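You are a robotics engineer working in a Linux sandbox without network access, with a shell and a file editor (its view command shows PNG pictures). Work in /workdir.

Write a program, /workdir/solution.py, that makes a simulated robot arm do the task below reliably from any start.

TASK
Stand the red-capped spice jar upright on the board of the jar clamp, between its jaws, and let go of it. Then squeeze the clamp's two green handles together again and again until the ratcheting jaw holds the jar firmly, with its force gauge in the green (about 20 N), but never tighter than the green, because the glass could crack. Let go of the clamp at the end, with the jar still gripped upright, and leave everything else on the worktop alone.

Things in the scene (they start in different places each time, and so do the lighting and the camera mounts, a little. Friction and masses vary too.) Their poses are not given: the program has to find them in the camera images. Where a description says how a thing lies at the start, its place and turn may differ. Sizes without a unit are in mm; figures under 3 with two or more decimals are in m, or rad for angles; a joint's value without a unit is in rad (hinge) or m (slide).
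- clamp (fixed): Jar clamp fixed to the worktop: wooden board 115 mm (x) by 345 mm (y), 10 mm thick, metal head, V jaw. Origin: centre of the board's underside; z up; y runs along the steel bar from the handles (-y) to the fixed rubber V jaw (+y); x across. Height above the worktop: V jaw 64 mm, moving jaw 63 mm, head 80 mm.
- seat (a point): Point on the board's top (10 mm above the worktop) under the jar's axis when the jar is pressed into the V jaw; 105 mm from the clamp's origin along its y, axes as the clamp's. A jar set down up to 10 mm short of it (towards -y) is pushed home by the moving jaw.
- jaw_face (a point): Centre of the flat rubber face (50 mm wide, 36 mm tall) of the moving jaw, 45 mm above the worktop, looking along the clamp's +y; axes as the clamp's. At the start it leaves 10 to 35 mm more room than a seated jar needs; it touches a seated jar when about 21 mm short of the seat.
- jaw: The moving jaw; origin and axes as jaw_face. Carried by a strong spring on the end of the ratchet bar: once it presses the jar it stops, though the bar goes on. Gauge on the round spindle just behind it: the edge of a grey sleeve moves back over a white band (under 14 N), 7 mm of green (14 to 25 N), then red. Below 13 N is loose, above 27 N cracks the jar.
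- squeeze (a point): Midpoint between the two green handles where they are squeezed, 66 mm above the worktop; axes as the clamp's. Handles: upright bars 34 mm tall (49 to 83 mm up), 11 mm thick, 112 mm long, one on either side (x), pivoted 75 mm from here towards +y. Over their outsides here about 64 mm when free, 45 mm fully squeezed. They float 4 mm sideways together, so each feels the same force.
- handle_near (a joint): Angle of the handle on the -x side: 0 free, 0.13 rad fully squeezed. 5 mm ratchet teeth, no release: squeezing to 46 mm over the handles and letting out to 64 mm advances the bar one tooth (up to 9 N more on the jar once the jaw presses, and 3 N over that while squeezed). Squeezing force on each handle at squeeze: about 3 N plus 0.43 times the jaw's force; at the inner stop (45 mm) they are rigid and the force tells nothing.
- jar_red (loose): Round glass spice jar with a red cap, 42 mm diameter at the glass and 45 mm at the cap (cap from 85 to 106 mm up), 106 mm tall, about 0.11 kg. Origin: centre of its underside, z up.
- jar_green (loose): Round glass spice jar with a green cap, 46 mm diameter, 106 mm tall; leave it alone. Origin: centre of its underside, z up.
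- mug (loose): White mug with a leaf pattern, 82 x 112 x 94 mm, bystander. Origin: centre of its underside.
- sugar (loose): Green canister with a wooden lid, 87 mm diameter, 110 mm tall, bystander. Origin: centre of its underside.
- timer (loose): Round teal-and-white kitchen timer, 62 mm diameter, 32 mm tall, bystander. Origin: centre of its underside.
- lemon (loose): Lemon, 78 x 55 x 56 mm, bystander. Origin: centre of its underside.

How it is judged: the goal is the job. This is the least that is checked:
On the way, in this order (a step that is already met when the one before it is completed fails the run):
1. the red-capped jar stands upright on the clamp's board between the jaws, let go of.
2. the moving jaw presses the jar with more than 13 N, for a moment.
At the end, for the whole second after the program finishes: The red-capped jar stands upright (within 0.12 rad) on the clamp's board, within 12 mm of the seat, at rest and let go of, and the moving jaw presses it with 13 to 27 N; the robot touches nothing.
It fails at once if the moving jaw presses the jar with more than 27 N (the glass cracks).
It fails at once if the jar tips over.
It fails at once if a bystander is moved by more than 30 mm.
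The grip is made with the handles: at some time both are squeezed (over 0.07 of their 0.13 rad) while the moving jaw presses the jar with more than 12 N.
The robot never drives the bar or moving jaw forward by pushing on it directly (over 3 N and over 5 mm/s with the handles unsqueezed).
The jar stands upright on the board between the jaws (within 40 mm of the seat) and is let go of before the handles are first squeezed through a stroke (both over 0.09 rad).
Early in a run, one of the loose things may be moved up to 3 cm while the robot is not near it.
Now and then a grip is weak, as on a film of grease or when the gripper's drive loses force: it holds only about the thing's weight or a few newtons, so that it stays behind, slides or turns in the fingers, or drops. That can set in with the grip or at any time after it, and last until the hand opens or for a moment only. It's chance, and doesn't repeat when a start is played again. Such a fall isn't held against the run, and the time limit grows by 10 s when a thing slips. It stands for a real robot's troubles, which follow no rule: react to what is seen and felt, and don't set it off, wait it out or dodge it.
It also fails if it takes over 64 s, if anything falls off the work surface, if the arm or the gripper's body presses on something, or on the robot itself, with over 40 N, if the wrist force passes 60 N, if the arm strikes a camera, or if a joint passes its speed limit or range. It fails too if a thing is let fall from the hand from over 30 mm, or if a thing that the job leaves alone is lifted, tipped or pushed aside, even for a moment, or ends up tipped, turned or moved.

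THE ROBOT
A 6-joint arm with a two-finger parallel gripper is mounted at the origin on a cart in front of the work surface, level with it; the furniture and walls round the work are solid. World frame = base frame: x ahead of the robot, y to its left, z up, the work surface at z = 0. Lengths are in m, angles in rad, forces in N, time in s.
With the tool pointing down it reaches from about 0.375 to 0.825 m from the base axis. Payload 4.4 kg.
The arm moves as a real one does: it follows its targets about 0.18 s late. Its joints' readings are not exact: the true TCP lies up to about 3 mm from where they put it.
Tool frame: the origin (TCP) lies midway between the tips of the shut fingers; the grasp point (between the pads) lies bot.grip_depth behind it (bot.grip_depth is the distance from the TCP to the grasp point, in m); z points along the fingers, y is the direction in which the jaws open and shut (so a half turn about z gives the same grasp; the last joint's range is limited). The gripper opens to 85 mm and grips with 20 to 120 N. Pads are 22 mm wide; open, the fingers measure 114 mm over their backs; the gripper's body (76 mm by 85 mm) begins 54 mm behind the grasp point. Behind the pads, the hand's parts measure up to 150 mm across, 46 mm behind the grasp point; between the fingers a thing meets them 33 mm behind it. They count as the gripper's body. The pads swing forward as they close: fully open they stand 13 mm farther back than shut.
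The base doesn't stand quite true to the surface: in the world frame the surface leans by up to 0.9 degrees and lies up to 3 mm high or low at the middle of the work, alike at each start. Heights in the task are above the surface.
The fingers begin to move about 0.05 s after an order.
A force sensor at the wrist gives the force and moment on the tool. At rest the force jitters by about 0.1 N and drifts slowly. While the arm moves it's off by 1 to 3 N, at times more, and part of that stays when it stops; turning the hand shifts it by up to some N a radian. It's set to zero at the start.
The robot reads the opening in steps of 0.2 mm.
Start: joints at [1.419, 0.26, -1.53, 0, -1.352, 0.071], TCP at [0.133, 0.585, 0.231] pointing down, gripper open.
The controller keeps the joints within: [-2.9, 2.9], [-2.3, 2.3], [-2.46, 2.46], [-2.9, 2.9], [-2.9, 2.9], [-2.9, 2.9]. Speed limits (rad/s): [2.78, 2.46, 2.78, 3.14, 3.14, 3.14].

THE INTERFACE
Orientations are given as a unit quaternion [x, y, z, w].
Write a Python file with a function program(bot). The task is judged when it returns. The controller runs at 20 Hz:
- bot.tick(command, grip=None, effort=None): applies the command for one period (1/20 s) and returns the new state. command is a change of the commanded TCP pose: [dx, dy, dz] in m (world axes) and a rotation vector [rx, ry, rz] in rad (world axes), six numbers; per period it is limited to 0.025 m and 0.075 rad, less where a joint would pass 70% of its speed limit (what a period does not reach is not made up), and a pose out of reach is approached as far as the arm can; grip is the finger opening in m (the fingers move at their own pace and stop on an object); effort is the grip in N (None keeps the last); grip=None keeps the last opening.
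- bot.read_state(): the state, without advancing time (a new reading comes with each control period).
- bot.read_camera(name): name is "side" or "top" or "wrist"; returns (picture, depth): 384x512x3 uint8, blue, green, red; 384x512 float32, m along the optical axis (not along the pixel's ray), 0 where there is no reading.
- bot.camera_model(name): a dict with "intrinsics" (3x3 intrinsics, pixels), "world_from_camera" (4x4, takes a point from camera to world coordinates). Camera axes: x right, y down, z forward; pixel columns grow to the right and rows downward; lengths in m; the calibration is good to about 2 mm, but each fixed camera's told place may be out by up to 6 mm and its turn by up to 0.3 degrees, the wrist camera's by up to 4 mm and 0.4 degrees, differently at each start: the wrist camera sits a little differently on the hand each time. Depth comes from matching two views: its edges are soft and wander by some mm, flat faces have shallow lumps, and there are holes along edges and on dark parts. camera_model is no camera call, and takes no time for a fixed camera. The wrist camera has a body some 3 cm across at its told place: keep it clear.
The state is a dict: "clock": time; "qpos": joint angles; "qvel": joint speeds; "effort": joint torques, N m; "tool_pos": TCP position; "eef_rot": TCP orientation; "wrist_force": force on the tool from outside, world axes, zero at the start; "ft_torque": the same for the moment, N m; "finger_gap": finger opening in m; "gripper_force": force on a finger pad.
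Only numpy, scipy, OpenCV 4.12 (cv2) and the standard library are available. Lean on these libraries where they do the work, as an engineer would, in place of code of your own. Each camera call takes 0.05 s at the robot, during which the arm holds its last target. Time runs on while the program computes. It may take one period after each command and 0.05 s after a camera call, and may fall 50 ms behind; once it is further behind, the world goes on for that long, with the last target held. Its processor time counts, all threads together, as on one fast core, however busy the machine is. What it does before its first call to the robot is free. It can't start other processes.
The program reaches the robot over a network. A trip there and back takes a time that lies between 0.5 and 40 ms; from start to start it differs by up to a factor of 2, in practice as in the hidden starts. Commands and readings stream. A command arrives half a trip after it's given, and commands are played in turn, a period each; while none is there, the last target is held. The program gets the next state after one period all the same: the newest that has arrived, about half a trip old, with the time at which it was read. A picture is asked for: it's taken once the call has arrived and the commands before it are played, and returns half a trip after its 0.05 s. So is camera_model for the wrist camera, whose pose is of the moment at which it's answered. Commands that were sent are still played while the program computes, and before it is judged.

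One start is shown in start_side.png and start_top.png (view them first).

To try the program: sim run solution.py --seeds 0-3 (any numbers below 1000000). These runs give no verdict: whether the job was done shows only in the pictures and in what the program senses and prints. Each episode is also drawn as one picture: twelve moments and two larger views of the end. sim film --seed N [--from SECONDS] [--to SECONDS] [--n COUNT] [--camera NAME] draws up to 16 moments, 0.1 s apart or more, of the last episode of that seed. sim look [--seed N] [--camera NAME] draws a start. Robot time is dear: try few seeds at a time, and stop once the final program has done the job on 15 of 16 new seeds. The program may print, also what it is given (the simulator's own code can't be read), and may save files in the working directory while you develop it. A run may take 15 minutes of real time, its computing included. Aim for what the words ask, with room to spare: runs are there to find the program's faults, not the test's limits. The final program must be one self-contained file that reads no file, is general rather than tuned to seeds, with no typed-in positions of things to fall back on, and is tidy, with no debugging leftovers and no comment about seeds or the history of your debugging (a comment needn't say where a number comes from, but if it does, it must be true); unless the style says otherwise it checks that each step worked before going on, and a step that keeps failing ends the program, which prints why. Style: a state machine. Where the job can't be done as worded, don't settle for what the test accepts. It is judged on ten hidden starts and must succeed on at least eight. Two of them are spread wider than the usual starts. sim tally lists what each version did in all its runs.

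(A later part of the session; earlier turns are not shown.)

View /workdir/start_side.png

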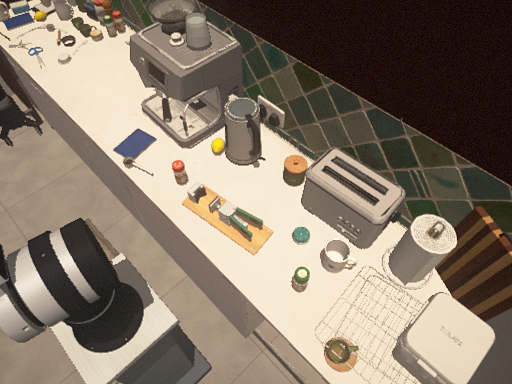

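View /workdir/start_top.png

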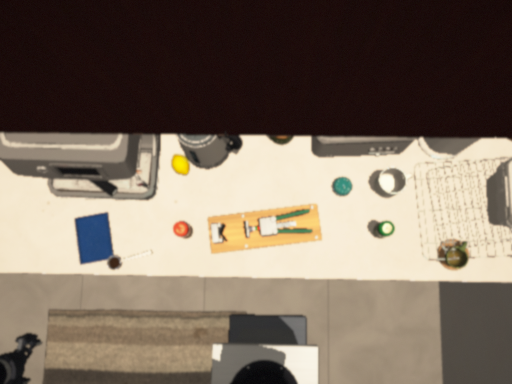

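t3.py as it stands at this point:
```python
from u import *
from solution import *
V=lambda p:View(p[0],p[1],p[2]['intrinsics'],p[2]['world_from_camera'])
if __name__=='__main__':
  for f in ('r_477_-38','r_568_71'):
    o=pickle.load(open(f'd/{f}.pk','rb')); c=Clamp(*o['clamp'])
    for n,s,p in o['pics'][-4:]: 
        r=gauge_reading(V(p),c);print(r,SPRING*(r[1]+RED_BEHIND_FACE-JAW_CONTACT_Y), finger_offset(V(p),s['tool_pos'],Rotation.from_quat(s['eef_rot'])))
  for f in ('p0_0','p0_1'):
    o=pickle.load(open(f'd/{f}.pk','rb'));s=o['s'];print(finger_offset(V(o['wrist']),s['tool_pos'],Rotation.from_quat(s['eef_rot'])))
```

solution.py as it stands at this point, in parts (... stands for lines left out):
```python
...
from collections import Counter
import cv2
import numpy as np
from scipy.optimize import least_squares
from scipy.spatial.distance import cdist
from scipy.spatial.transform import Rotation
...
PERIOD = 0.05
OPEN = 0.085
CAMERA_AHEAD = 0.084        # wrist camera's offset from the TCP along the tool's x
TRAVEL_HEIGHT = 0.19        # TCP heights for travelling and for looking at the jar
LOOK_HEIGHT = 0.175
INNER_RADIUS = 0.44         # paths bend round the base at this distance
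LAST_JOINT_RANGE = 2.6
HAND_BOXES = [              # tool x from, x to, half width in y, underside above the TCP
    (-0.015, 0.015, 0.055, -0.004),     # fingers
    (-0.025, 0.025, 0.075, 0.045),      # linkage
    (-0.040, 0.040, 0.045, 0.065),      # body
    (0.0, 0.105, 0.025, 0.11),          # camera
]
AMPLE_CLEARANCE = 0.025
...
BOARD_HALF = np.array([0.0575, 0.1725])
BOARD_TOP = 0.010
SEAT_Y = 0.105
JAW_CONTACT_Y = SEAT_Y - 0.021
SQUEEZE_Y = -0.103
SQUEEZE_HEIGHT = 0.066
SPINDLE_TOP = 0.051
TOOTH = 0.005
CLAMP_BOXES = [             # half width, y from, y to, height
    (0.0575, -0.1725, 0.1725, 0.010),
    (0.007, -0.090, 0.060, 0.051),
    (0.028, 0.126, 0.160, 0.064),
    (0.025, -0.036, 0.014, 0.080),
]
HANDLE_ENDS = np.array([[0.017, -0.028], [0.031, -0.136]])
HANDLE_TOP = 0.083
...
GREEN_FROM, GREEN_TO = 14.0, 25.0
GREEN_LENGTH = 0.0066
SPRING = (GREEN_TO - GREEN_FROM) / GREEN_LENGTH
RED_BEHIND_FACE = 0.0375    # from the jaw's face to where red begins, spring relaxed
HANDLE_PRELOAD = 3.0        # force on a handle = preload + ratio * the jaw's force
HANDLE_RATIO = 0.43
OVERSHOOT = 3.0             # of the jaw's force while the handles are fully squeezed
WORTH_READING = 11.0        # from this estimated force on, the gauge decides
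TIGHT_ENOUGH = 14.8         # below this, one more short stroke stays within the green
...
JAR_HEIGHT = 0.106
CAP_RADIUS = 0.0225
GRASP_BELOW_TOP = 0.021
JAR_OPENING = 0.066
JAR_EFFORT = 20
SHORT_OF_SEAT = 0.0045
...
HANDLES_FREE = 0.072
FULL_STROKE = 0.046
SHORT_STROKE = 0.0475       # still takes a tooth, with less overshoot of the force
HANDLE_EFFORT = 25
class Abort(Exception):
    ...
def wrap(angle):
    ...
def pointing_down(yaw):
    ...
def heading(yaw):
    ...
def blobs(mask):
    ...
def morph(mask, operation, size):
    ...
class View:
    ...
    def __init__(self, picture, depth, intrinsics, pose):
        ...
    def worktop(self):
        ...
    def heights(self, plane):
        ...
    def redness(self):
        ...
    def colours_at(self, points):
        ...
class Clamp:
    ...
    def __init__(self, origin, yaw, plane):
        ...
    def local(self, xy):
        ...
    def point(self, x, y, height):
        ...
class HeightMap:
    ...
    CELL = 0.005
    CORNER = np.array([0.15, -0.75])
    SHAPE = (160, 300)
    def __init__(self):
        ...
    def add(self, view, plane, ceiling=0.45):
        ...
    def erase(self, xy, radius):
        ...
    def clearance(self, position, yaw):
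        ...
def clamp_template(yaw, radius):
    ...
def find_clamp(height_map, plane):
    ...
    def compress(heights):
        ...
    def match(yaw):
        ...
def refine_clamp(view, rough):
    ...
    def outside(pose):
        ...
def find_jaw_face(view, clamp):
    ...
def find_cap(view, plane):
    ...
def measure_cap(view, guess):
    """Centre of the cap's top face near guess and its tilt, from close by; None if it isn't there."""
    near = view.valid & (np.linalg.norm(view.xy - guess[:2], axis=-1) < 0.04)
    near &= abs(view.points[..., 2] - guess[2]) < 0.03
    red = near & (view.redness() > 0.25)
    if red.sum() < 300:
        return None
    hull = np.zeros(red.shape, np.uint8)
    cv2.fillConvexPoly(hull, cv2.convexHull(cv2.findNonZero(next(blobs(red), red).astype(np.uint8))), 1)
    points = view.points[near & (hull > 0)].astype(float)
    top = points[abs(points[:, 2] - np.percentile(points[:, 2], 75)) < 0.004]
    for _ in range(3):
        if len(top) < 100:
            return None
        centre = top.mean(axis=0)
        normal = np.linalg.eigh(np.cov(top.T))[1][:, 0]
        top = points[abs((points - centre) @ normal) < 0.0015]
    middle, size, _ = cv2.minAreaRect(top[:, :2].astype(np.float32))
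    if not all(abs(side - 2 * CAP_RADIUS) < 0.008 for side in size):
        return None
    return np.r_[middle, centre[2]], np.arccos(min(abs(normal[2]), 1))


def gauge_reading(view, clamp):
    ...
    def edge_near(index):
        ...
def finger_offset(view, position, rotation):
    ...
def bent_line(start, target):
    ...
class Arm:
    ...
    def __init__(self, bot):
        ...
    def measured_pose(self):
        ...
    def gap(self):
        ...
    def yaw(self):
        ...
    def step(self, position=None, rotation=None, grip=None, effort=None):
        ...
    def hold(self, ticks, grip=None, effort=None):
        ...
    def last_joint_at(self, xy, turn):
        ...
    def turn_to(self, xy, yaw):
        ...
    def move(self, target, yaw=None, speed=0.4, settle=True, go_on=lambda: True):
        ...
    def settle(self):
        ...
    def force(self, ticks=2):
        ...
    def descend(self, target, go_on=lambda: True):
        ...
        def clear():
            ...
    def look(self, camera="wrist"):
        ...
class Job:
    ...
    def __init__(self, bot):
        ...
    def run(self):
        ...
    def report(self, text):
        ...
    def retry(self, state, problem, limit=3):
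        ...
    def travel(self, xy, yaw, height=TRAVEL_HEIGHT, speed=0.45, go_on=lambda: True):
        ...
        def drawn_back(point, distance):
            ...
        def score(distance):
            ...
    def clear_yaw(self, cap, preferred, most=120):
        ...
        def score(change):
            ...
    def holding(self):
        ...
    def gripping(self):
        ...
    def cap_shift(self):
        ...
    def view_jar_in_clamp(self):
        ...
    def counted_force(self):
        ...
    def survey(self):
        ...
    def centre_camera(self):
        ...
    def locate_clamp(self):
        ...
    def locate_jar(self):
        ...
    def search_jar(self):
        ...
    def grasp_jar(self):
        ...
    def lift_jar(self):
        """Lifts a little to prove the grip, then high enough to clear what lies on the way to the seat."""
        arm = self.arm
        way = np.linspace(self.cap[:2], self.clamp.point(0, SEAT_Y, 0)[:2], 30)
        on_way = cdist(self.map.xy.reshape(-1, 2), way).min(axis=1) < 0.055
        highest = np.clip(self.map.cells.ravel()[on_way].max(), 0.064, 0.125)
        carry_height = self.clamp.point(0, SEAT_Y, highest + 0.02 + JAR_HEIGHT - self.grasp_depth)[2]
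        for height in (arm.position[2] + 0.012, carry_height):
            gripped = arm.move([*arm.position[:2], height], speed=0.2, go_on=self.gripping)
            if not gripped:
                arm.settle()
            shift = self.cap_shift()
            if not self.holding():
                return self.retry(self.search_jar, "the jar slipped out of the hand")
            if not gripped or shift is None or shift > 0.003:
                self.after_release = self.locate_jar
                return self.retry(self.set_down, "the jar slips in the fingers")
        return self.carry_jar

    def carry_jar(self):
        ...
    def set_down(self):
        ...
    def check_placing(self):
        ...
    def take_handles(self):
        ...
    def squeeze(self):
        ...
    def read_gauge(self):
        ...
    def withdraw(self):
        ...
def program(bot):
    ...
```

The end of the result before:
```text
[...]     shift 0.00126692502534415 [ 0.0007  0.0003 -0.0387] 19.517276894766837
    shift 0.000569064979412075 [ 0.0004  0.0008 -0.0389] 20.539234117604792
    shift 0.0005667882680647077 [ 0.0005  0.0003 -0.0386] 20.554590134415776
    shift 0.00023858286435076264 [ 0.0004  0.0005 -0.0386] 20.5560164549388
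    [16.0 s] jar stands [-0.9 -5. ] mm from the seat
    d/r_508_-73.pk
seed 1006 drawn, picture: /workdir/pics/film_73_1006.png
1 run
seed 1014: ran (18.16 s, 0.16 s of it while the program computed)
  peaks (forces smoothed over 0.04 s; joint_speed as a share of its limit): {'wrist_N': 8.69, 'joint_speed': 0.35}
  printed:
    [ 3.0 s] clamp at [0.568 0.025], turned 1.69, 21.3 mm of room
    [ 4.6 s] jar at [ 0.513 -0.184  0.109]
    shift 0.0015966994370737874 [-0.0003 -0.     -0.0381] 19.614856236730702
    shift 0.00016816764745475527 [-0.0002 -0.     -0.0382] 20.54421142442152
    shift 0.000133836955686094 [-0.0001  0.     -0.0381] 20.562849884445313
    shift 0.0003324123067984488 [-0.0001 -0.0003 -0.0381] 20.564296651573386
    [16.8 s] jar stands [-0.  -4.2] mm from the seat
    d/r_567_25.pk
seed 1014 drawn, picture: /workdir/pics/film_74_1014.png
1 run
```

```bash
cd /workdir; python3 - <<'E'
from t3 import *
import glob,solution
sz=[];orig=cv2.minAreaRect
def spy(p):
    r=orig(p);sz.append((len(p),round(min(r[1])*1000,1),round(max(r[1])*1000,1)));return r
cv2.minAreaRect=spy
T=[]
for f in sorted(glob.glob('d/r_*.pk')):
    o=pickle.load(open(f,'rb'));sz.clear();res=[]
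    for n,s,p in o['pics']:
        if n=='wrist' and abs(s['finger_gap']-.044)<.002:
            v=V(p);r=measure_cap(v,s['tool_pos']+[0,0,.039]);res.append(r is not None)
            if '508_-73' in f: T.append(np.vstack([p[0][200:,180:380],cv2.applyColorMap(np.clip((p[1][200:,180:380]-.1)*4000,0,255).astype(np.uint8),cv2.COLORMAP_TURBO)]))
    print(f,all(res),sz)
cv2.imwrite('m.png',cv2.resize(np.hstack(T),None,fx=2,fy=2))
E
sim film --seed 1014 --from 7 --to 9 --n 4 --camera wrist
```

View /workdir/m.png

View /workdir/pics/film_72_1003.png

```text
d/r_447_-69.pk True [(9370, 41.7, 44.5), (9345, 42.8, 42.8), (9383, 41.4, 44.1), (9378, 41.3, 44.0)]
d/r_451_-54.pk True [(9612, 43.1, 43.7), (9599, 43.0, 43.1), (9538, 42.9, 43.5), (9583, 43.0, 43.3)]
d/r_457_-41.pk True [(9537, 43.4, 43.4), (9533, 42.8, 43.8), (9503, 42.9, 43.5), (9519, 43.0, 43.6)]
d/r_457_-5.pk True [(9709, 43.1, 43.6), (7978, 42.3, 43.4), (9368, 42.7, 43.8), (9414, 42.8, 43.5), (9364, 43.1, 43.6), (9380, 42.8, 44.0)]
d/r_477_-38.pk True [(9285, 42.9, 43.5), (9294, 42.8, 43.6), (9261, 43.0, 43.4)]
d/r_480_-35.pk True []
d/r_487_98.pk True [(9753, 43.1, 43.1), (9763, 43.0, 43.4), (9765, 43.1, 43.3), (9770, 43.0, 43.4)]
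d/r_492_-15.pk True [(9995, 43.1, 43.1), (9962, 42.8, 44.2), (9937, 42.5, 43.2), (9949, 43.0, 43.4)]
d/r_496_131.pk True [(9626, 43.1, 43.6), (9561, 43.6, 43.6), (9571, 42.9, 43.0), (9530, 43.1, 43.4)]
d/r_508_-73.pk True [(9215, 40.9, 43.3), (9219, 41.5, 43.6), (9202, 41.4, 43.5), (9199, 41.2, 43.7)]
d/r_509_-76.pk True [(9679, 42.8, 43.6), (9637, 43.1, 43.4), (9627, 43.1, 43.3), (9635, 43.1, 43.2), (8933, 42.9, 43.2)]
d/r_518_86.pk True [(9422, 43.0, 43.0), (9409, 42.7, 43.2), (9350, 42.7, 43.2), (9395, 42.6, 43.7)]
d/r_520_115.pk True [(9864, 42.7, 43.6), (9868, 42.8, 44.1), (9877, 43.1, 43.7), (9894, 42.8, 44.1)]
d/r_522_91.pk True [(9574, 42.8, 43.6), (9581, 43.1, 43.2), (9516, 43.1, 43.2), (9607, 43.3, 43.5)]
d/r_529_73.pk True [(9921, 42.9, 43.2), (9908, 43.0, 43.7), (9952, 43.7, 45.0), (9894, 43.1, 43.6)]
d/r_539_-16.pk True [(9495, 43.3, 43.3), (9479, 43.0, 43.4), (9489, 43.2, 43.4), (9461, 43.2, 43.2)]
d/r_542_10.pk True [(9365, 42.7, 43.7), (9354, 42.6, 43.4), (9340, 42.5, 43.6), (9345, 42.4, 43.6)]
d/r_543_46.pk True [(9972, 43.1, 43.9), (9973, 43.1, 43.8), (9932, 43.0, 43.4), (9933, 43.0, 43.4)]
d/r_567_25.pk True [(9509, 42.8, 43.4), (9470, 42.7, 43.6), (9469, 42.9, 43.5), (9506, 43.0, 43.2)]
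d/r_568_71.pk True [(9602, 43.2, 43.3), (9599, 43.3, 44.0), (9541, 43.1, 43.2)]
d/r_570_80.pk True []
d/r_571_39.pk True [(9975, 43.1, 43.3), (10014, 43.2, 43.9), (9960, 43.3, 43.5), (9916, 43.3, 43.4)]
d/r_572_-91.pk True [(9623, 43.1, 43.4), (9614, 43.4, 43.6)]
d/r_591_-51.pk True [(10015, 43.3, 43.9), (10001, 43.3, 43.7), (10048, 43.0, 43.6), (9950, 43.3, 43.4)]
picture: /workdir/pics/part_5_1014.png
```

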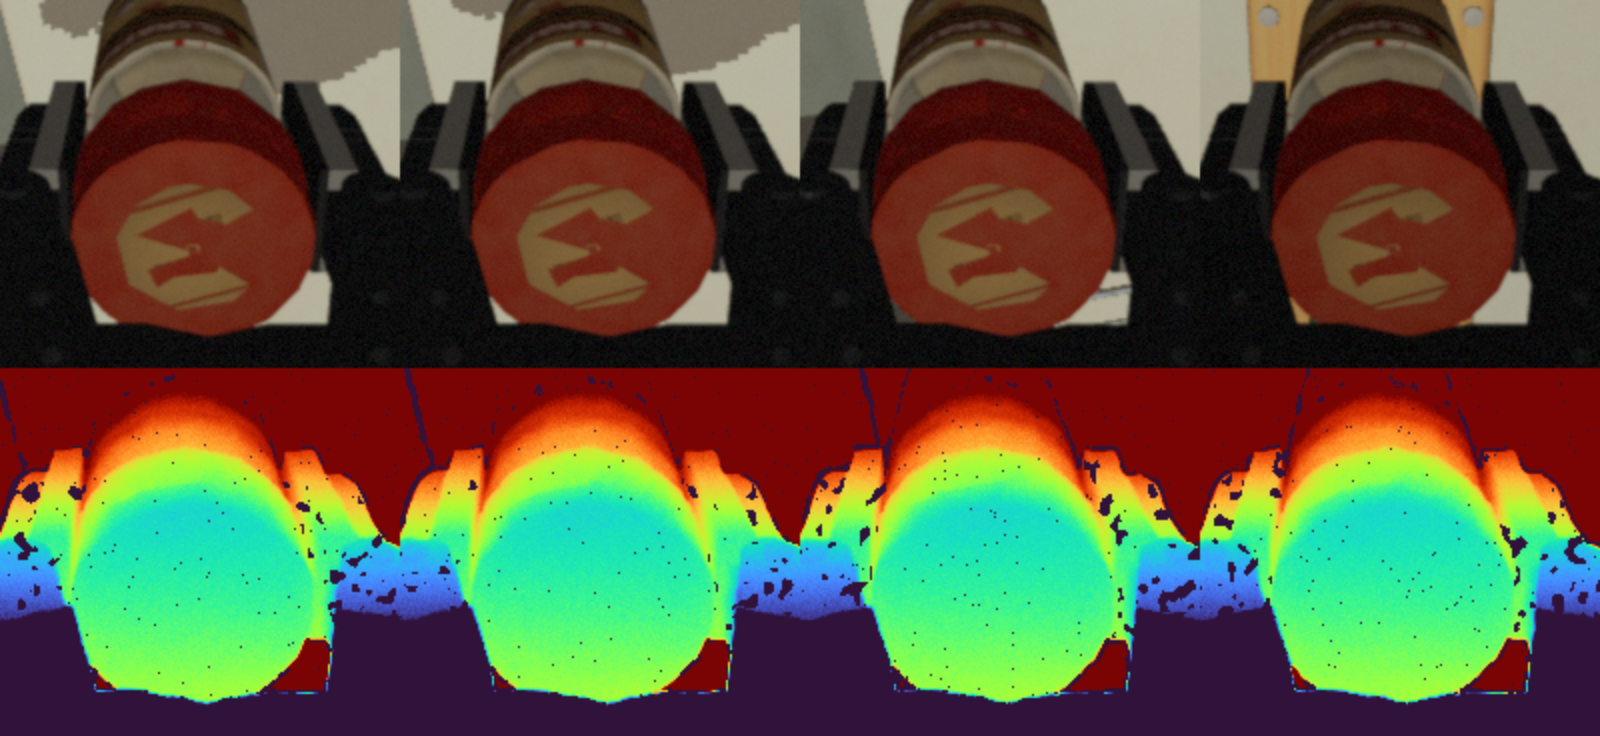

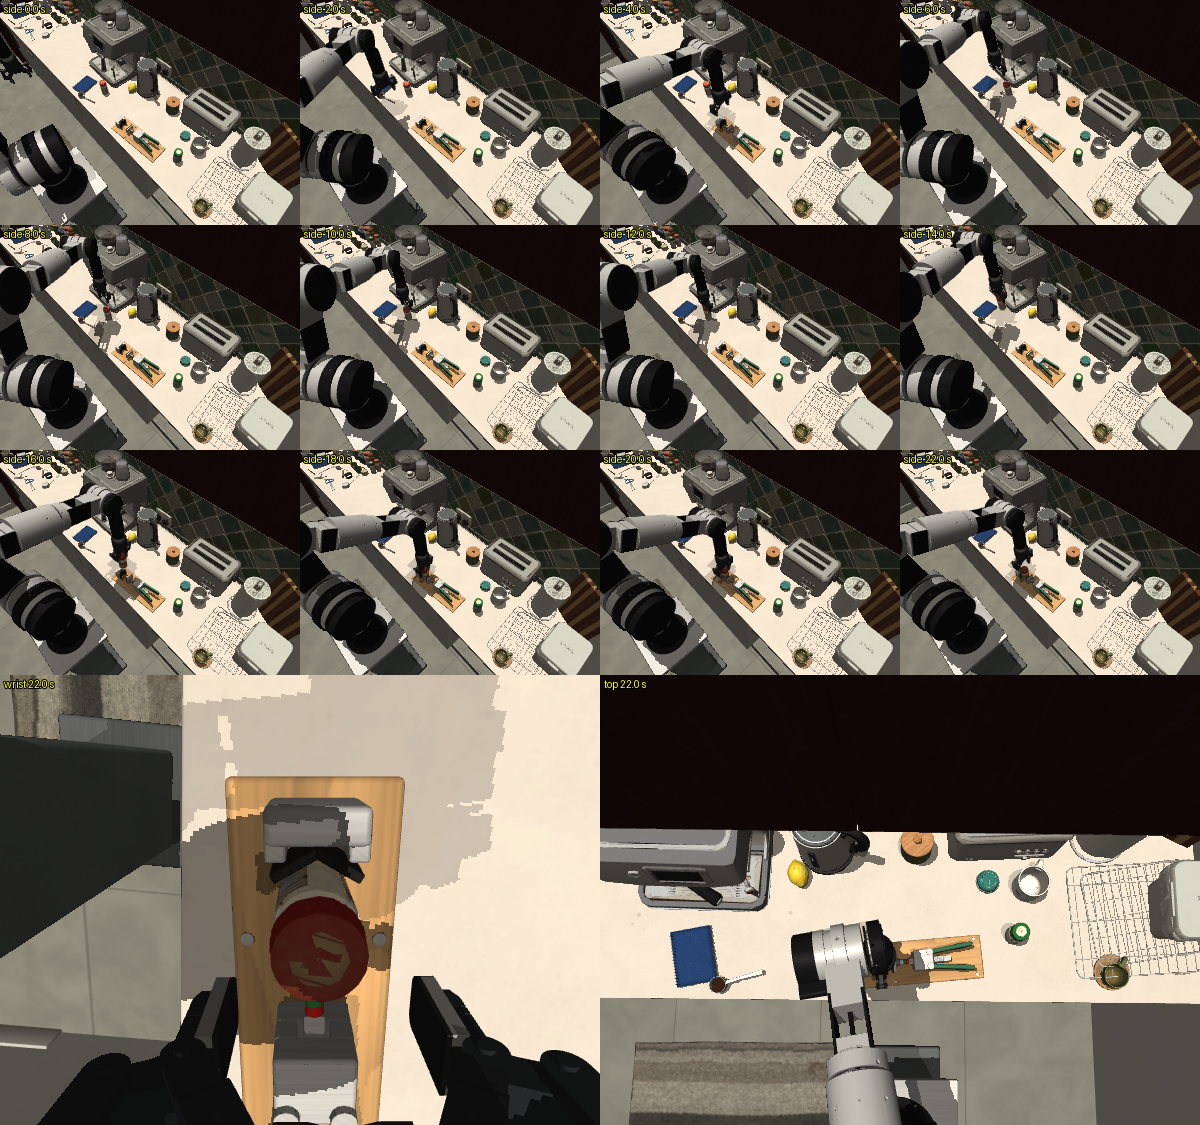

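```bash
cd /workdir; python3 - <<'E'
s=open('solution.py').read()
def between(a,b,new):
    global s
    i=s.index(a); j=s.index(b,i); s=s[:i]+new+s[j:]
def rep(a,b):
    global s
    assert a in s,a; s=s.replace(a,b)
between("    red = near & (view.redness() > 0.25)","    if not all(abs(side",'''    red = next(blobs(morph(near & (view.redness() > 0.25), cv2.MORPH_OPEN, 3)), None)
    if red is None:
        return None
    hull = np.zeros(red.shape, np.uint8)
    cv2.fillConvexPoly(hull, cv2.convexHull(cv2.findNonZero(red.astype(np.uint8))), 1)
    on_cap = near & (hull > 0)
    points = view.points[on_cap].astype(float)
    on_top = abs(points[:, 2] - np.percentile(points[:, 2], 75)) < 0.004
    for _ in range(3):
        if on_top.sum() < 300:
            return None
        centre = points[on_top].mean(axis=0)
        normal = np.linalg.eigh(np.cov(points[on_top].T))[1][:, 0]
        on_top = abs((points - centre) @ normal) < 0.0015
    face = np.zeros_like(on_cap)
    face[on_cap] = on_top
    face = next(blobs(morph(face, cv2.MORPH_OPEN, 3)), None)
    if face is None:
        return None
    middle, size, _ = cv2.minAreaRect(view.xy[face])
''')
rep('''                return self.retry(self.set_down, "the jar slips in the fingers")''','''                return self.retry(self.set_down, "the grip has weakened" if not gripped else
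                                  "the cap is not seen in the hand" if shift is None else
                                  "the jar slides in the fingers")''')
open('solution.py','w').write(s)
E
python3 - <<'E'
from t3 import *
import glob
n_=bad=0;sz=[];orig=cv2.minAreaRect
def spy(p):
    r=orig(p);sz.append(sorted(r[1]));return r
cv2.minAreaRect=spy
for f in sorted(glob.glob('d/r_*.pk')):
    o=pickle.load(open(f,'rb'));c=Clamp(*o['clamp']);g=[]
    for n,s,p in o['pics']:
        if n!='wrist':continue
        v=V(p);r=find_cap(v,c.plane);L=c.local(s['tool_pos'][:2])
        if abs(s['finger_gap']-.044)<.002: r=s['tool_pos']+[0,0,.039]
        if r is not None and np.linalg.norm(r[:2]-s['tool_pos'][:2])<.07:
            n_+=1;bad+=measure_cap(v,r) is None
        if abs(L[0])<.01 and -.05<L[1]<-.02:g.append(round(float(gauge_reading(v,c)[0]),1))
    print(g,end=' ')
print(n_,bad,np.min(sz,0),np.max(sz,0))
E
sim run solution.py --seeds 2000-2015 > v2.txt; grep -vE "stroke [0-9]|printed|drawn" v2.txt
```

```text
[14.0, 15.8] [] [14.0, 19.4] [14.1, 17.3] [14.0, 14.0, 14.1, 17.5] [] [14.0, 19.1] [14.9] [14.0, 17.7] [] [14.0, 16.5] [14.0, 18.0] [17.3] [16.9] [14.1, 20.8] [16.6] [14.0, 20.4] [14.0, 21.6] [] [14.0, 14.0, 15.7, 25.7] [] [14.6] [] [14.0, 19.2] 168 0 [0.0401 0.0413] [0.0432 0.0438]
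seed 2000: ran (34.83 s, 0.16 s of it while the program computed)
  peaks (forces smoothed over 0.04 s; joint_speed as a share of its limit): {'wrist_N': 24.23, 'joint_speed': 0.38}
    [ 3.3 s] clamp at [ 0.617 -0.043], turned 1.58, 22.9 mm of room
    [ 4.9 s] jar at [ 0.572 -0.302  0.109]
    [17.4 s] jar stands [ 0.  -2.4] mm from the seat
    [27.6 s] gauge shows 14.0 N or less, the bar's place gives 11.7 N
    [31.8 s] gauge shows 21.0 N, the bar's place gives 19.9 N
    [33.4 s] done: the jar is clamped 1.2 mm from the seat
seed 2001: ran (32.47 s, 0.17 s of it while the program computed)
  peaks (forces smoothed over 0.04 s; joint_speed as a share of its limit): {'wrist_N': 22.05, 'joint_speed': 0.36}
    [ 3.0 s] clamp at [0.613 0.036], turned 1.74, 20.9 mm of room
    [ 6.0 s] jar at [ 0.632 -0.289  0.111]
    [19.3 s] jar stands [ 1.1 -4.1] mm from the seat
    [29.4 s] gauge shows 15.8 N, the bar's place gives 14.8 N
    [31.1 s] done: the jar is clamped 2.1 mm from the seat
seed 2002: ran (34.66 s, 0.17 s of it while the program computed)
  peaks (forces smoothed over 0.04 s; joint_speed as a share of its limit): {'wrist_N': 23.83, 'joint_speed': 0.32}
    [ 2.6 s] clamp at [0.463 0.114], turned 1.36, 18.5 mm of room
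    [ 5.0 s] jar at [ 0.465 -0.35   0.108]
    [17.9 s] jar stands [-0.4 -4.1] mm from the seat
    [27.1 s] gauge shows 14.0 N or less, the bar's place gives 11.6 N
    [31.6 s] gauge shows 18.8 N, the bar's place gives 19.7 N
    [33.3 s] done: the jar is clamped 1.9 mm from the seat
seed 2003: ran (37.23 s, 0.17 s of it while the program computed)
  peaks (forces smoothed over 0.04 s; joint_speed as a share of its limit): {'wrist_N': 21.16, 'joint_speed': 0.38}
    [ 2.8 s] clamp at [0.568 0.074], turned 1.79, 28.8 mm of room
    [ 4.9 s] jar at [ 0.631 -0.297  0.106]
    [18.8 s] jar stands [-0.5 -3.9] mm from the seat
    [30.0 s] gauge shows 14.0 N or less, the bar's place gives 10.1 N
    [34.2 s] gauge shows 18.5 N, the bar's place gives 18.2 N
    [35.8 s] done: the jar is clamped 1.0 mm from the seat
seed 2004: ran (43.96 s, 0.16 s of it while the program computed)
  peaks (forces smoothed over 0.04 s; joint_speed as a share of its limit): {'wrist_N': 21.79, 'joint_speed': 0.38}
    [ 3.4 s] clamp at [ 0.473 -0.099], turned 1.68, 23.2 mm of room
    [ 4.8 s] jar at [0.498 0.17  0.102]
    [ 8.9 s] the grip has weakened: trying again
    [13.3 s] jar at [0.499 0.17  0.102]
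    [26.1 s] jar stands [-1.3 -4.6] mm from the seat
    [36.2 s] gauge shows 14.0 N or less, the bar's place gives 10.4 N
    [40.9 s] gauge shows 18.8 N, the bar's place gives 18.4 N
    [42.5 s] done: the jar is clamped 1.7 mm from the seat
seed 2005: ran (36.09 s, 0.16 s of it while the program computed)
  peaks (forces smoothed over 0.04 s; joint_speed as a share of its limit): {'wrist_N': 25.02, 'joint_speed': 0.39}
    [ 3.3 s] clamp at [ 0.593 -0.062], turned 1.82, 31.3 mm of room
    [ 5.1 s] jar at [ 0.482 -0.327  0.108]
    [16.5 s] jar stands [-0.2 -3.3] mm from the seat
    [28.8 s] gauge shows 14.0 N or less, the bar's place gives 14.5 N
    [33.0 s] gauge shows 21.9 N, the bar's place gives 22.7 N
    [34.7 s] done: the jar is clamped 1.5 mm from the seat
seed 2006: ran (35.48 s, 0.16 s of it while the program computed)
  peaks (forces smoothed over 0.04 s; joint_speed as a share of its limit): {'wrist_N': 27.88, 'joint_speed': 0.34}
    [ 2.9 s] clamp at [0.452 0.02 ], turned 1.49, 23.9 mm of room
    [ 5.1 s] jar at [0.485 0.401 0.104]
    [17.3 s] jar stands [-0.8 -4.2] mm from the seat
    [27.6 s] gauge shows 14.0 N or less, the bar's place gives 10.6 N
    [32.4 s] gauge shows 18.0 N, the bar's place gives 19.2 N
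    [34.1 s] done: the jar is clamped 2.4 mm from the seat
seed 2007: ran (29.75 s, 0.15 s of it while the program computed)
  peaks (forces smoothed over 0.04 s; joint_speed as a share of its limit): {'wrist_N': 22.23, 'joint_speed': 0.37}
    [ 3.1 s] clamp at [ 0.439 -0.03 ], turned 1.67, 26.0 mm of room
    [ 4.5 s] jar at [0.421 0.22  0.104]
    [15.4 s] jar stands [ 0.4 -4.3] mm from the seat
    [26.7 s] gauge shows 16.0 N, the bar's place gives 15.1 N
    [28.4 s] done: the jar is clamped 0.8 mm from the seat
seed 2008: ran (36.05 s, 0.16 s of it while the program computed)
  peaks (forces smoothed over 0.04 s; joint_speed as a share of its limit): {'wrist_N': 36.46, 'joint_speed': 0.35}
    [ 3.4 s] clamp at [ 0.48 -0.1 ], turned 1.28, 25.3 mm of room
    [ 5.9 s] jar at [0.502 0.38  0.105]
    [18.1 s] jar stands [-0.5 -3.8] mm from the seat
    [28.3 s] gauge shows 14.0 N or less, the bar's place gives 7.9 N
    [33.0 s] gauge shows 17.2 N, the bar's place gives 15.9 N
    [34.6 s] done: the jar is clamped 0.6 mm from the seat
seed 2009: ran (36.33 s, 0.16 s of it while the program computed)
  peaks (forces smoothed over 0.04 s; joint_speed as a share of its limit): {'wrist_N': 21.81, 'joint_speed': 0.32}
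    [ 2.5 s] clamp at [0.459 0.123], turned 1.53, 27.7 mm of room
    [ 5.1 s] jar at [ 0.532 -0.402  0.11 ]
    [17.5 s] jar stands [ 0.6 -3.5] mm from the seat
    [28.7 s] gauge shows 14.0 N or less, the bar's place gives 13.1 N
    [33.3 s] gauge shows 20.8 N, the bar's place gives 21.6 N
    [34.9 s] done: the jar is clamped 1.8 mm from the seat
seed 2010: ran (35.48 s, 0.17 s of it while the program computed)
  peaks (forces smoothed over 0.04 s; joint_speed as a share of its limit): {'wrist_N': 21.57, 'joint_speed': 0.36}
    [ 3.4 s] clamp at [ 0.549 -0.124], turned 1.29, 27.4 mm of room
    [ 4.9 s] jar at [ 0.44  -0.3    0.107]
    [17.0 s] jar stands [ 0. -4.] mm from the seat
    [28.2 s] gauge shows 14.0 N or less, the bar's place gives 12.2 N
    [32.5 s] gauge shows 20.3 N, the bar's place gives 20.4 N
    [34.1 s] done: the jar is clamped 1.1 mm from the seat
seed 2011: ran (38.01 s, 0.16 s of it while the program computed)
  peaks (forces smoothed over 0.04 s; joint_speed as a share of its limit): {'wrist_N': 31.11, 'joint_speed': 0.4}
    [ 3.4 s] clamp at [ 0.489 -0.109], turned 1.31, 22.6 mm of room
    [ 5.1 s] jar at [0.511 0.329 0.103]
    [20.4 s] jar stands [-0.4 -3.9] mm from the seat
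    [30.6 s] gauge shows 14.0 N or less, the bar's place gives 12.3 N
    [34.9 s] gauge shows 20.5 N, the bar's place gives 20.4 N
    [36.6 s] done: the jar is clamped 1.8 mm from the seat
seed 2012: ran (31.43 s, 0.15 s of it while the program computed)
  peaks (forces smoothed over 0.04 s; joint_speed as a share of its limit): {'wrist_N': 24.12, 'joint_speed': 0.36}
    [ 3.4 s] clamp at [ 0.573 -0.129], turned 1.45, 14.7 mm of room
    [ 4.9 s] jar at [ 0.419 -0.206  0.11 ]
    [16.2 s] jar stands [-0.7 -4. ] mm from the seat
    [24.2 s] gauge shows 14.0 N or less, the bar's place gives 8.8 N
    [28.5 s] gauge shows 17.2 N, the bar's place gives 16.7 N
    [30.1 s] done: the jar is clamped 1.2 mm from the seat
seed 2013: ran (29.47 s, 0.17 s of it while the program computed)
  peaks (forces smoothed over 0.04 s; joint_speed as a share of its limit): {'wrist_N': 20.93, 'joint_speed': 0.41}
    [ 3.4 s] clamp at [ 0.547 -0.103], turned 1.85, 15.9 mm of room
    [ 5.0 s] jar at [ 0.487 -0.35   0.107]
    [17.1 s] jar stands [ 0.1 -5.1] mm from the seat
    [26.4 s] gauge shows 15.0 N, the bar's place gives 15.2 N
    [28.1 s] done: the jar is clamped 1.5 mm from the seat
seed 2014: ran (31.54 s, 0.16 s of it while the program computed)
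  peaks (forces smoothed over 0.04 s; joint_speed as a share of its limit): {'wrist_N': 37.25, 'joint_speed': 0.33}
    [ 3.0 s] clamp at [0.569 0.049], turned 1.60, 12.8 mm of room
    [ 4.5 s] jar at [0.39  0.343 0.099]
    [16.1 s] jar stands [-0.3 -3.8] mm from the seat
    [24.2 s] gauge shows 14.0 N or less, the bar's place gives 9.4 N
    [28.5 s] gauge shows 17.7 N, the bar's place gives 17.5 N
    [30.1 s] done: the jar is clamped 1.3 mm from the seat
seed 2015: ran (35.11 s, 0.16 s of it while the program computed)
  peaks (forces smoothed over 0.04 s; joint_speed as a share of its limit): {'wrist_N': 23.11, 'joint_speed': 0.41}
    [ 3.1 s] clamp at [ 0.498 -0.038], turned 1.85, 33.1 mm of room
    [ 4.5 s] jar at [0.39  0.212 0.106]
    [15.2 s] jar stands [ 0.5 -4.4] mm from the seat
    [27.5 s] gauge shows 14.0 N or less, the bar's place gives 11.1 N
    [32.1 s] gauge shows 19.3 N, the bar's place gives 19.4 N
    [33.7 s] done: the jar is clamped 1.1 mm from the seat
16 run
```

```bash
cd /workdir; python3 - <<'E'
import cv2,re,numpy as np,ast
F=re.findall(r'picture: (\S+)',open('v2.txt').read())
T=[cv2.resize(cv2.imread(f)[675:1000,190:450],(390,488),interpolation=cv2.INTER_CUBIC) for f in F]
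cv2.imwrite('m.png',np.vstack([np.hstack(T[i:i+4]) for i in range(0,16,4)]))
s=open('solution.py').read()
print([n for n in set(re.findall(r'^\s*def (\w+)|^([A-Z_]+) =',s,re.M)) if len(re.findall(r'\b'+''.join(n)+r'\b',s))<2], max(map(len,s.split('\n'))), len(s.split('\n')))
E
sim tally | tail -25; sed -n 1,70p solution.py; mkdir -p dev && mv a1.py base.py p0.py p1.py t*.py u.py rec.py fault.py dev.py devf.py sv.py l.txt d dev/
```

View /workdir/m.png

```text
[('program', '')] 120 760
versions 1-2: 3 runs
version 3, dev.py: 2 runs, on seeds 0-1; peak wrist force 1 N, highest fall 0 mm, largest shift of a thing to be left alone 0 mm
version 4, dev.py: 2 runs, on seeds 0-1; peak wrist force 45 N, highest fall 0 mm, largest shift of a thing to be left alone 0 mm
version 5, dev.py: 4 runs, on seeds 23-25,28; peak wrist force 38 N, highest fall 0 mm, largest shift of a thing to be left alone 0 mm
version 6, dev.py: 10 runs, on seeds 7-16; peak wrist force 36 N, highest fall 0 mm, largest shift of a thing to be left alone 0 mm
version 7, devf.py: 1 runs, on seeds 17; peak wrist force 34 N, highest fall 0 mm, largest shift of a thing to be left alone 0 mm
version 8, devf.py: 1 runs, on seeds 18; peak wrist force 2 N, highest fall 16 mm, largest shift of a thing to be left alone 0 mm
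version 9, devf.py: 1 runs, on seeds 19; peak wrist force 40 N, highest fall 12 mm, largest shift of a thing to be left alone 0 mm
version 10, sv.py: 30 runs, on seeds 30-59; peak wrist force 0 N, highest fall 0 mm, largest shift of a thing to be left alone 0 mm
version 11, solution.py: 16 runs, on seeds 1000-1015; peak wrist force 43 N, highest fall 0 mm, largest shift of a thing to be left alone 0 mm
version 12, dev.py: 1 runs, on seeds 1003; peak wrist force 1 N, highest fall 0 mm, largest shift of a thing to be left alone 0 mm
version 13, dev.py: 3 runs, on seeds 1003,1006,1014; peak wrist force 26 N, highest fall 0 mm, largest shift of a thing to be left alone 0 mm
version 14, solution.py as it stands: 16 runs, on seeds 2000-2015; peak wrist force 37 N, highest fall 0 mm, largest shift of a thing to be left alone 0 mm
"""Stand the red-capped jar in the ratchet clamp and tighten the clamp into the green.

The job is a state machine (class Job): each state does one step, checks it and
names the next state. Lengths are in m, angles in rad, forces in N.
"""
from collections import Counter

import cv2
import numpy as np
from scipy.optimize import least_squares
from scipy.spatial.distance import cdist
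from scipy.spatial.transform import Rotation

cv2.setNumThreads(1)

# Robot
PERIOD = 0.05
OPEN = 0.085
CAMERA_AHEAD = 0.084        # wrist camera's offset from the TCP along the tool's x
TRAVEL_HEIGHT = 0.19        # TCP heights for travelling and for looking at the jar
LOOK_HEIGHT = 0.175
INNER_RADIUS = 0.44         # paths bend round the base at this distance
LAST_JOINT_RANGE = 2.6
HAND_BOXES = [              # tool x from, x to, half width in y, underside above the TCP
    (-0.015, 0.015, 0.055, -0.004),     # fingers
    (-0.025, 0.025, 0.075, 0.045),      # linkage
    (-0.040, 0.040, 0.045, 0.065),      # body
    (0.0, 0.105, 0.025, 0.11),          # camera
]
AMPLE_CLEARANCE = 0.025

# Clamp, in its own frame
BOARD_HALF = np.array([0.0575, 0.1725])
BOARD_TOP = 0.010
SEAT_Y = 0.105
JAW_CONTACT_Y = SEAT_Y - 0.021
SQUEEZE_Y = -0.103
SQUEEZE_HEIGHT = 0.066
SPINDLE_TOP = 0.051
TOOTH = 0.005
CLAMP_BOXES = [             # half width, y from, y to, height
    (0.0575, -0.1725, 0.1725, 0.010),
    (0.007, -0.090, 0.060, 0.051),
    (0.028, 0.126, 0.160, 0.064),
    (0.025, -0.036, 0.014, 0.080),
]
HANDLE_ENDS = np.array([[0.017, -0.028], [0.031, -0.136]])
HANDLE_TOP = 0.083

# Gauge and ratchet
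GREEN_FROM, GREEN_TO = 14.0, 25.0
GREEN_LENGTH = 0.0066
SPRING = (GREEN_TO - GREEN_FROM) / GREEN_LENGTH
RED_BEHIND_FACE = 0.0375    # from the jaw's face to where red begins, spring relaxed
HANDLE_PRELOAD = 3.0        # force on a handle = preload + ratio * the jaw's force
HANDLE_RATIO = 0.43
OVERSHOOT = 3.0             # of the jaw's force while the handles are fully squeezed
WORTH_READING = 11.0        # from this estimated force on, the gauge decides
TIGHT_ENOUGH = 14.8         # below this, one more short stroke stays within the green

# Jar
JAR_HEIGHT = 0.106
CAP_RADIUS = 0.0225
GRASP_BELOW_TOP = 0.021
JAR_OPENING = 0.066
JAR_EFFORT = 20
SHORT_OF_SEAT = 0.0045

# Finger openings on the handles
HANDLES_FREE = 0.072
```

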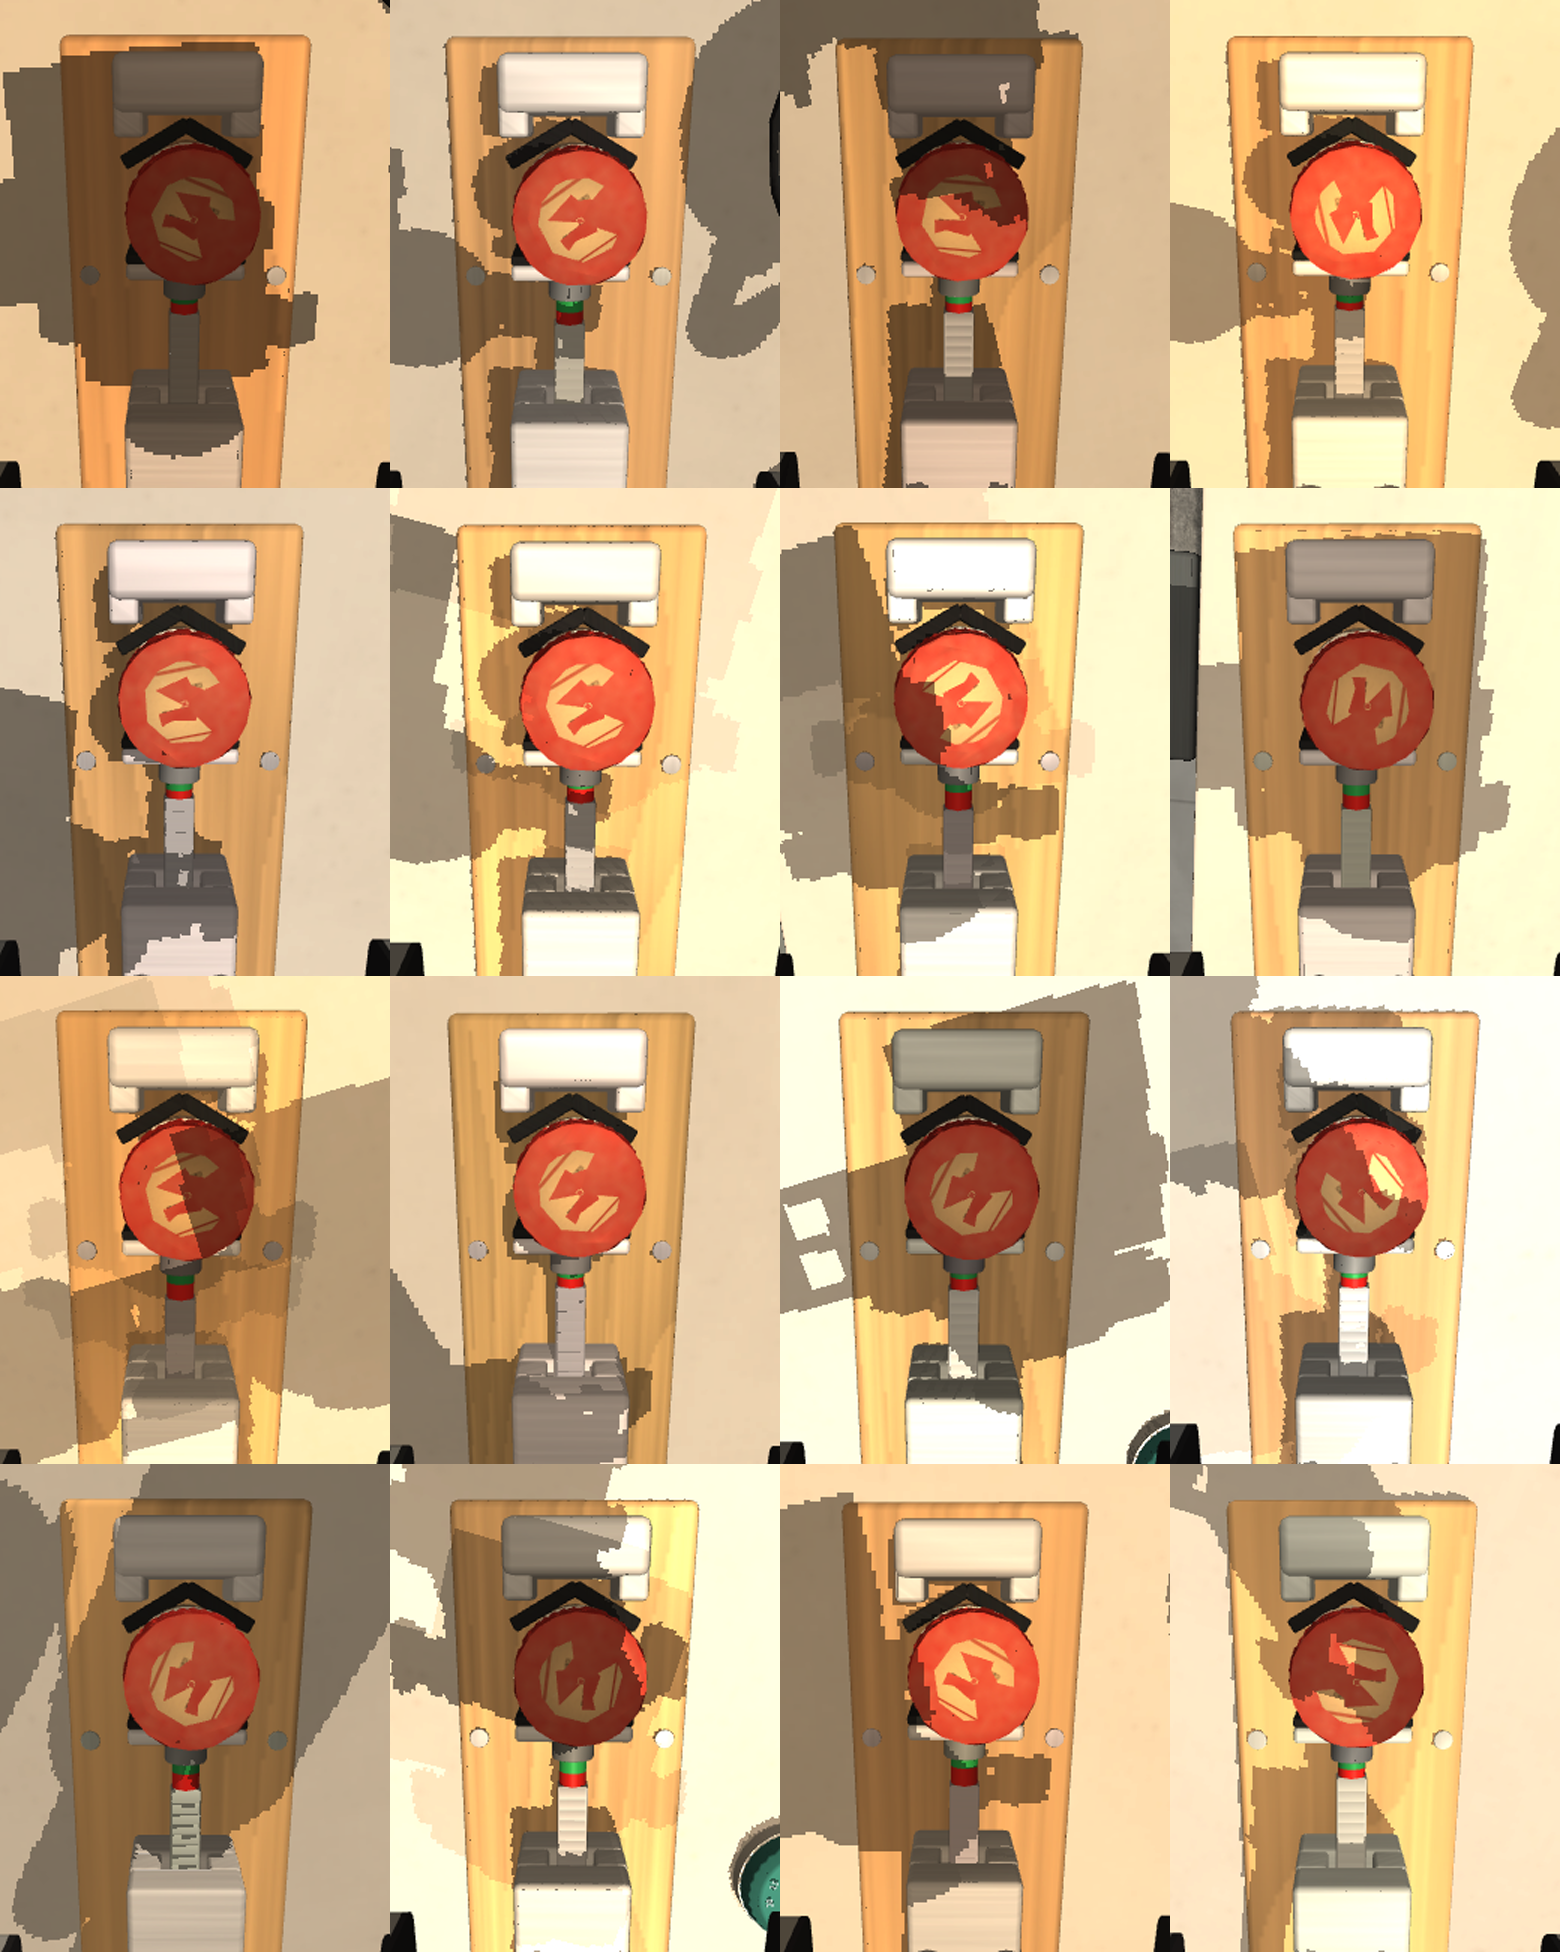

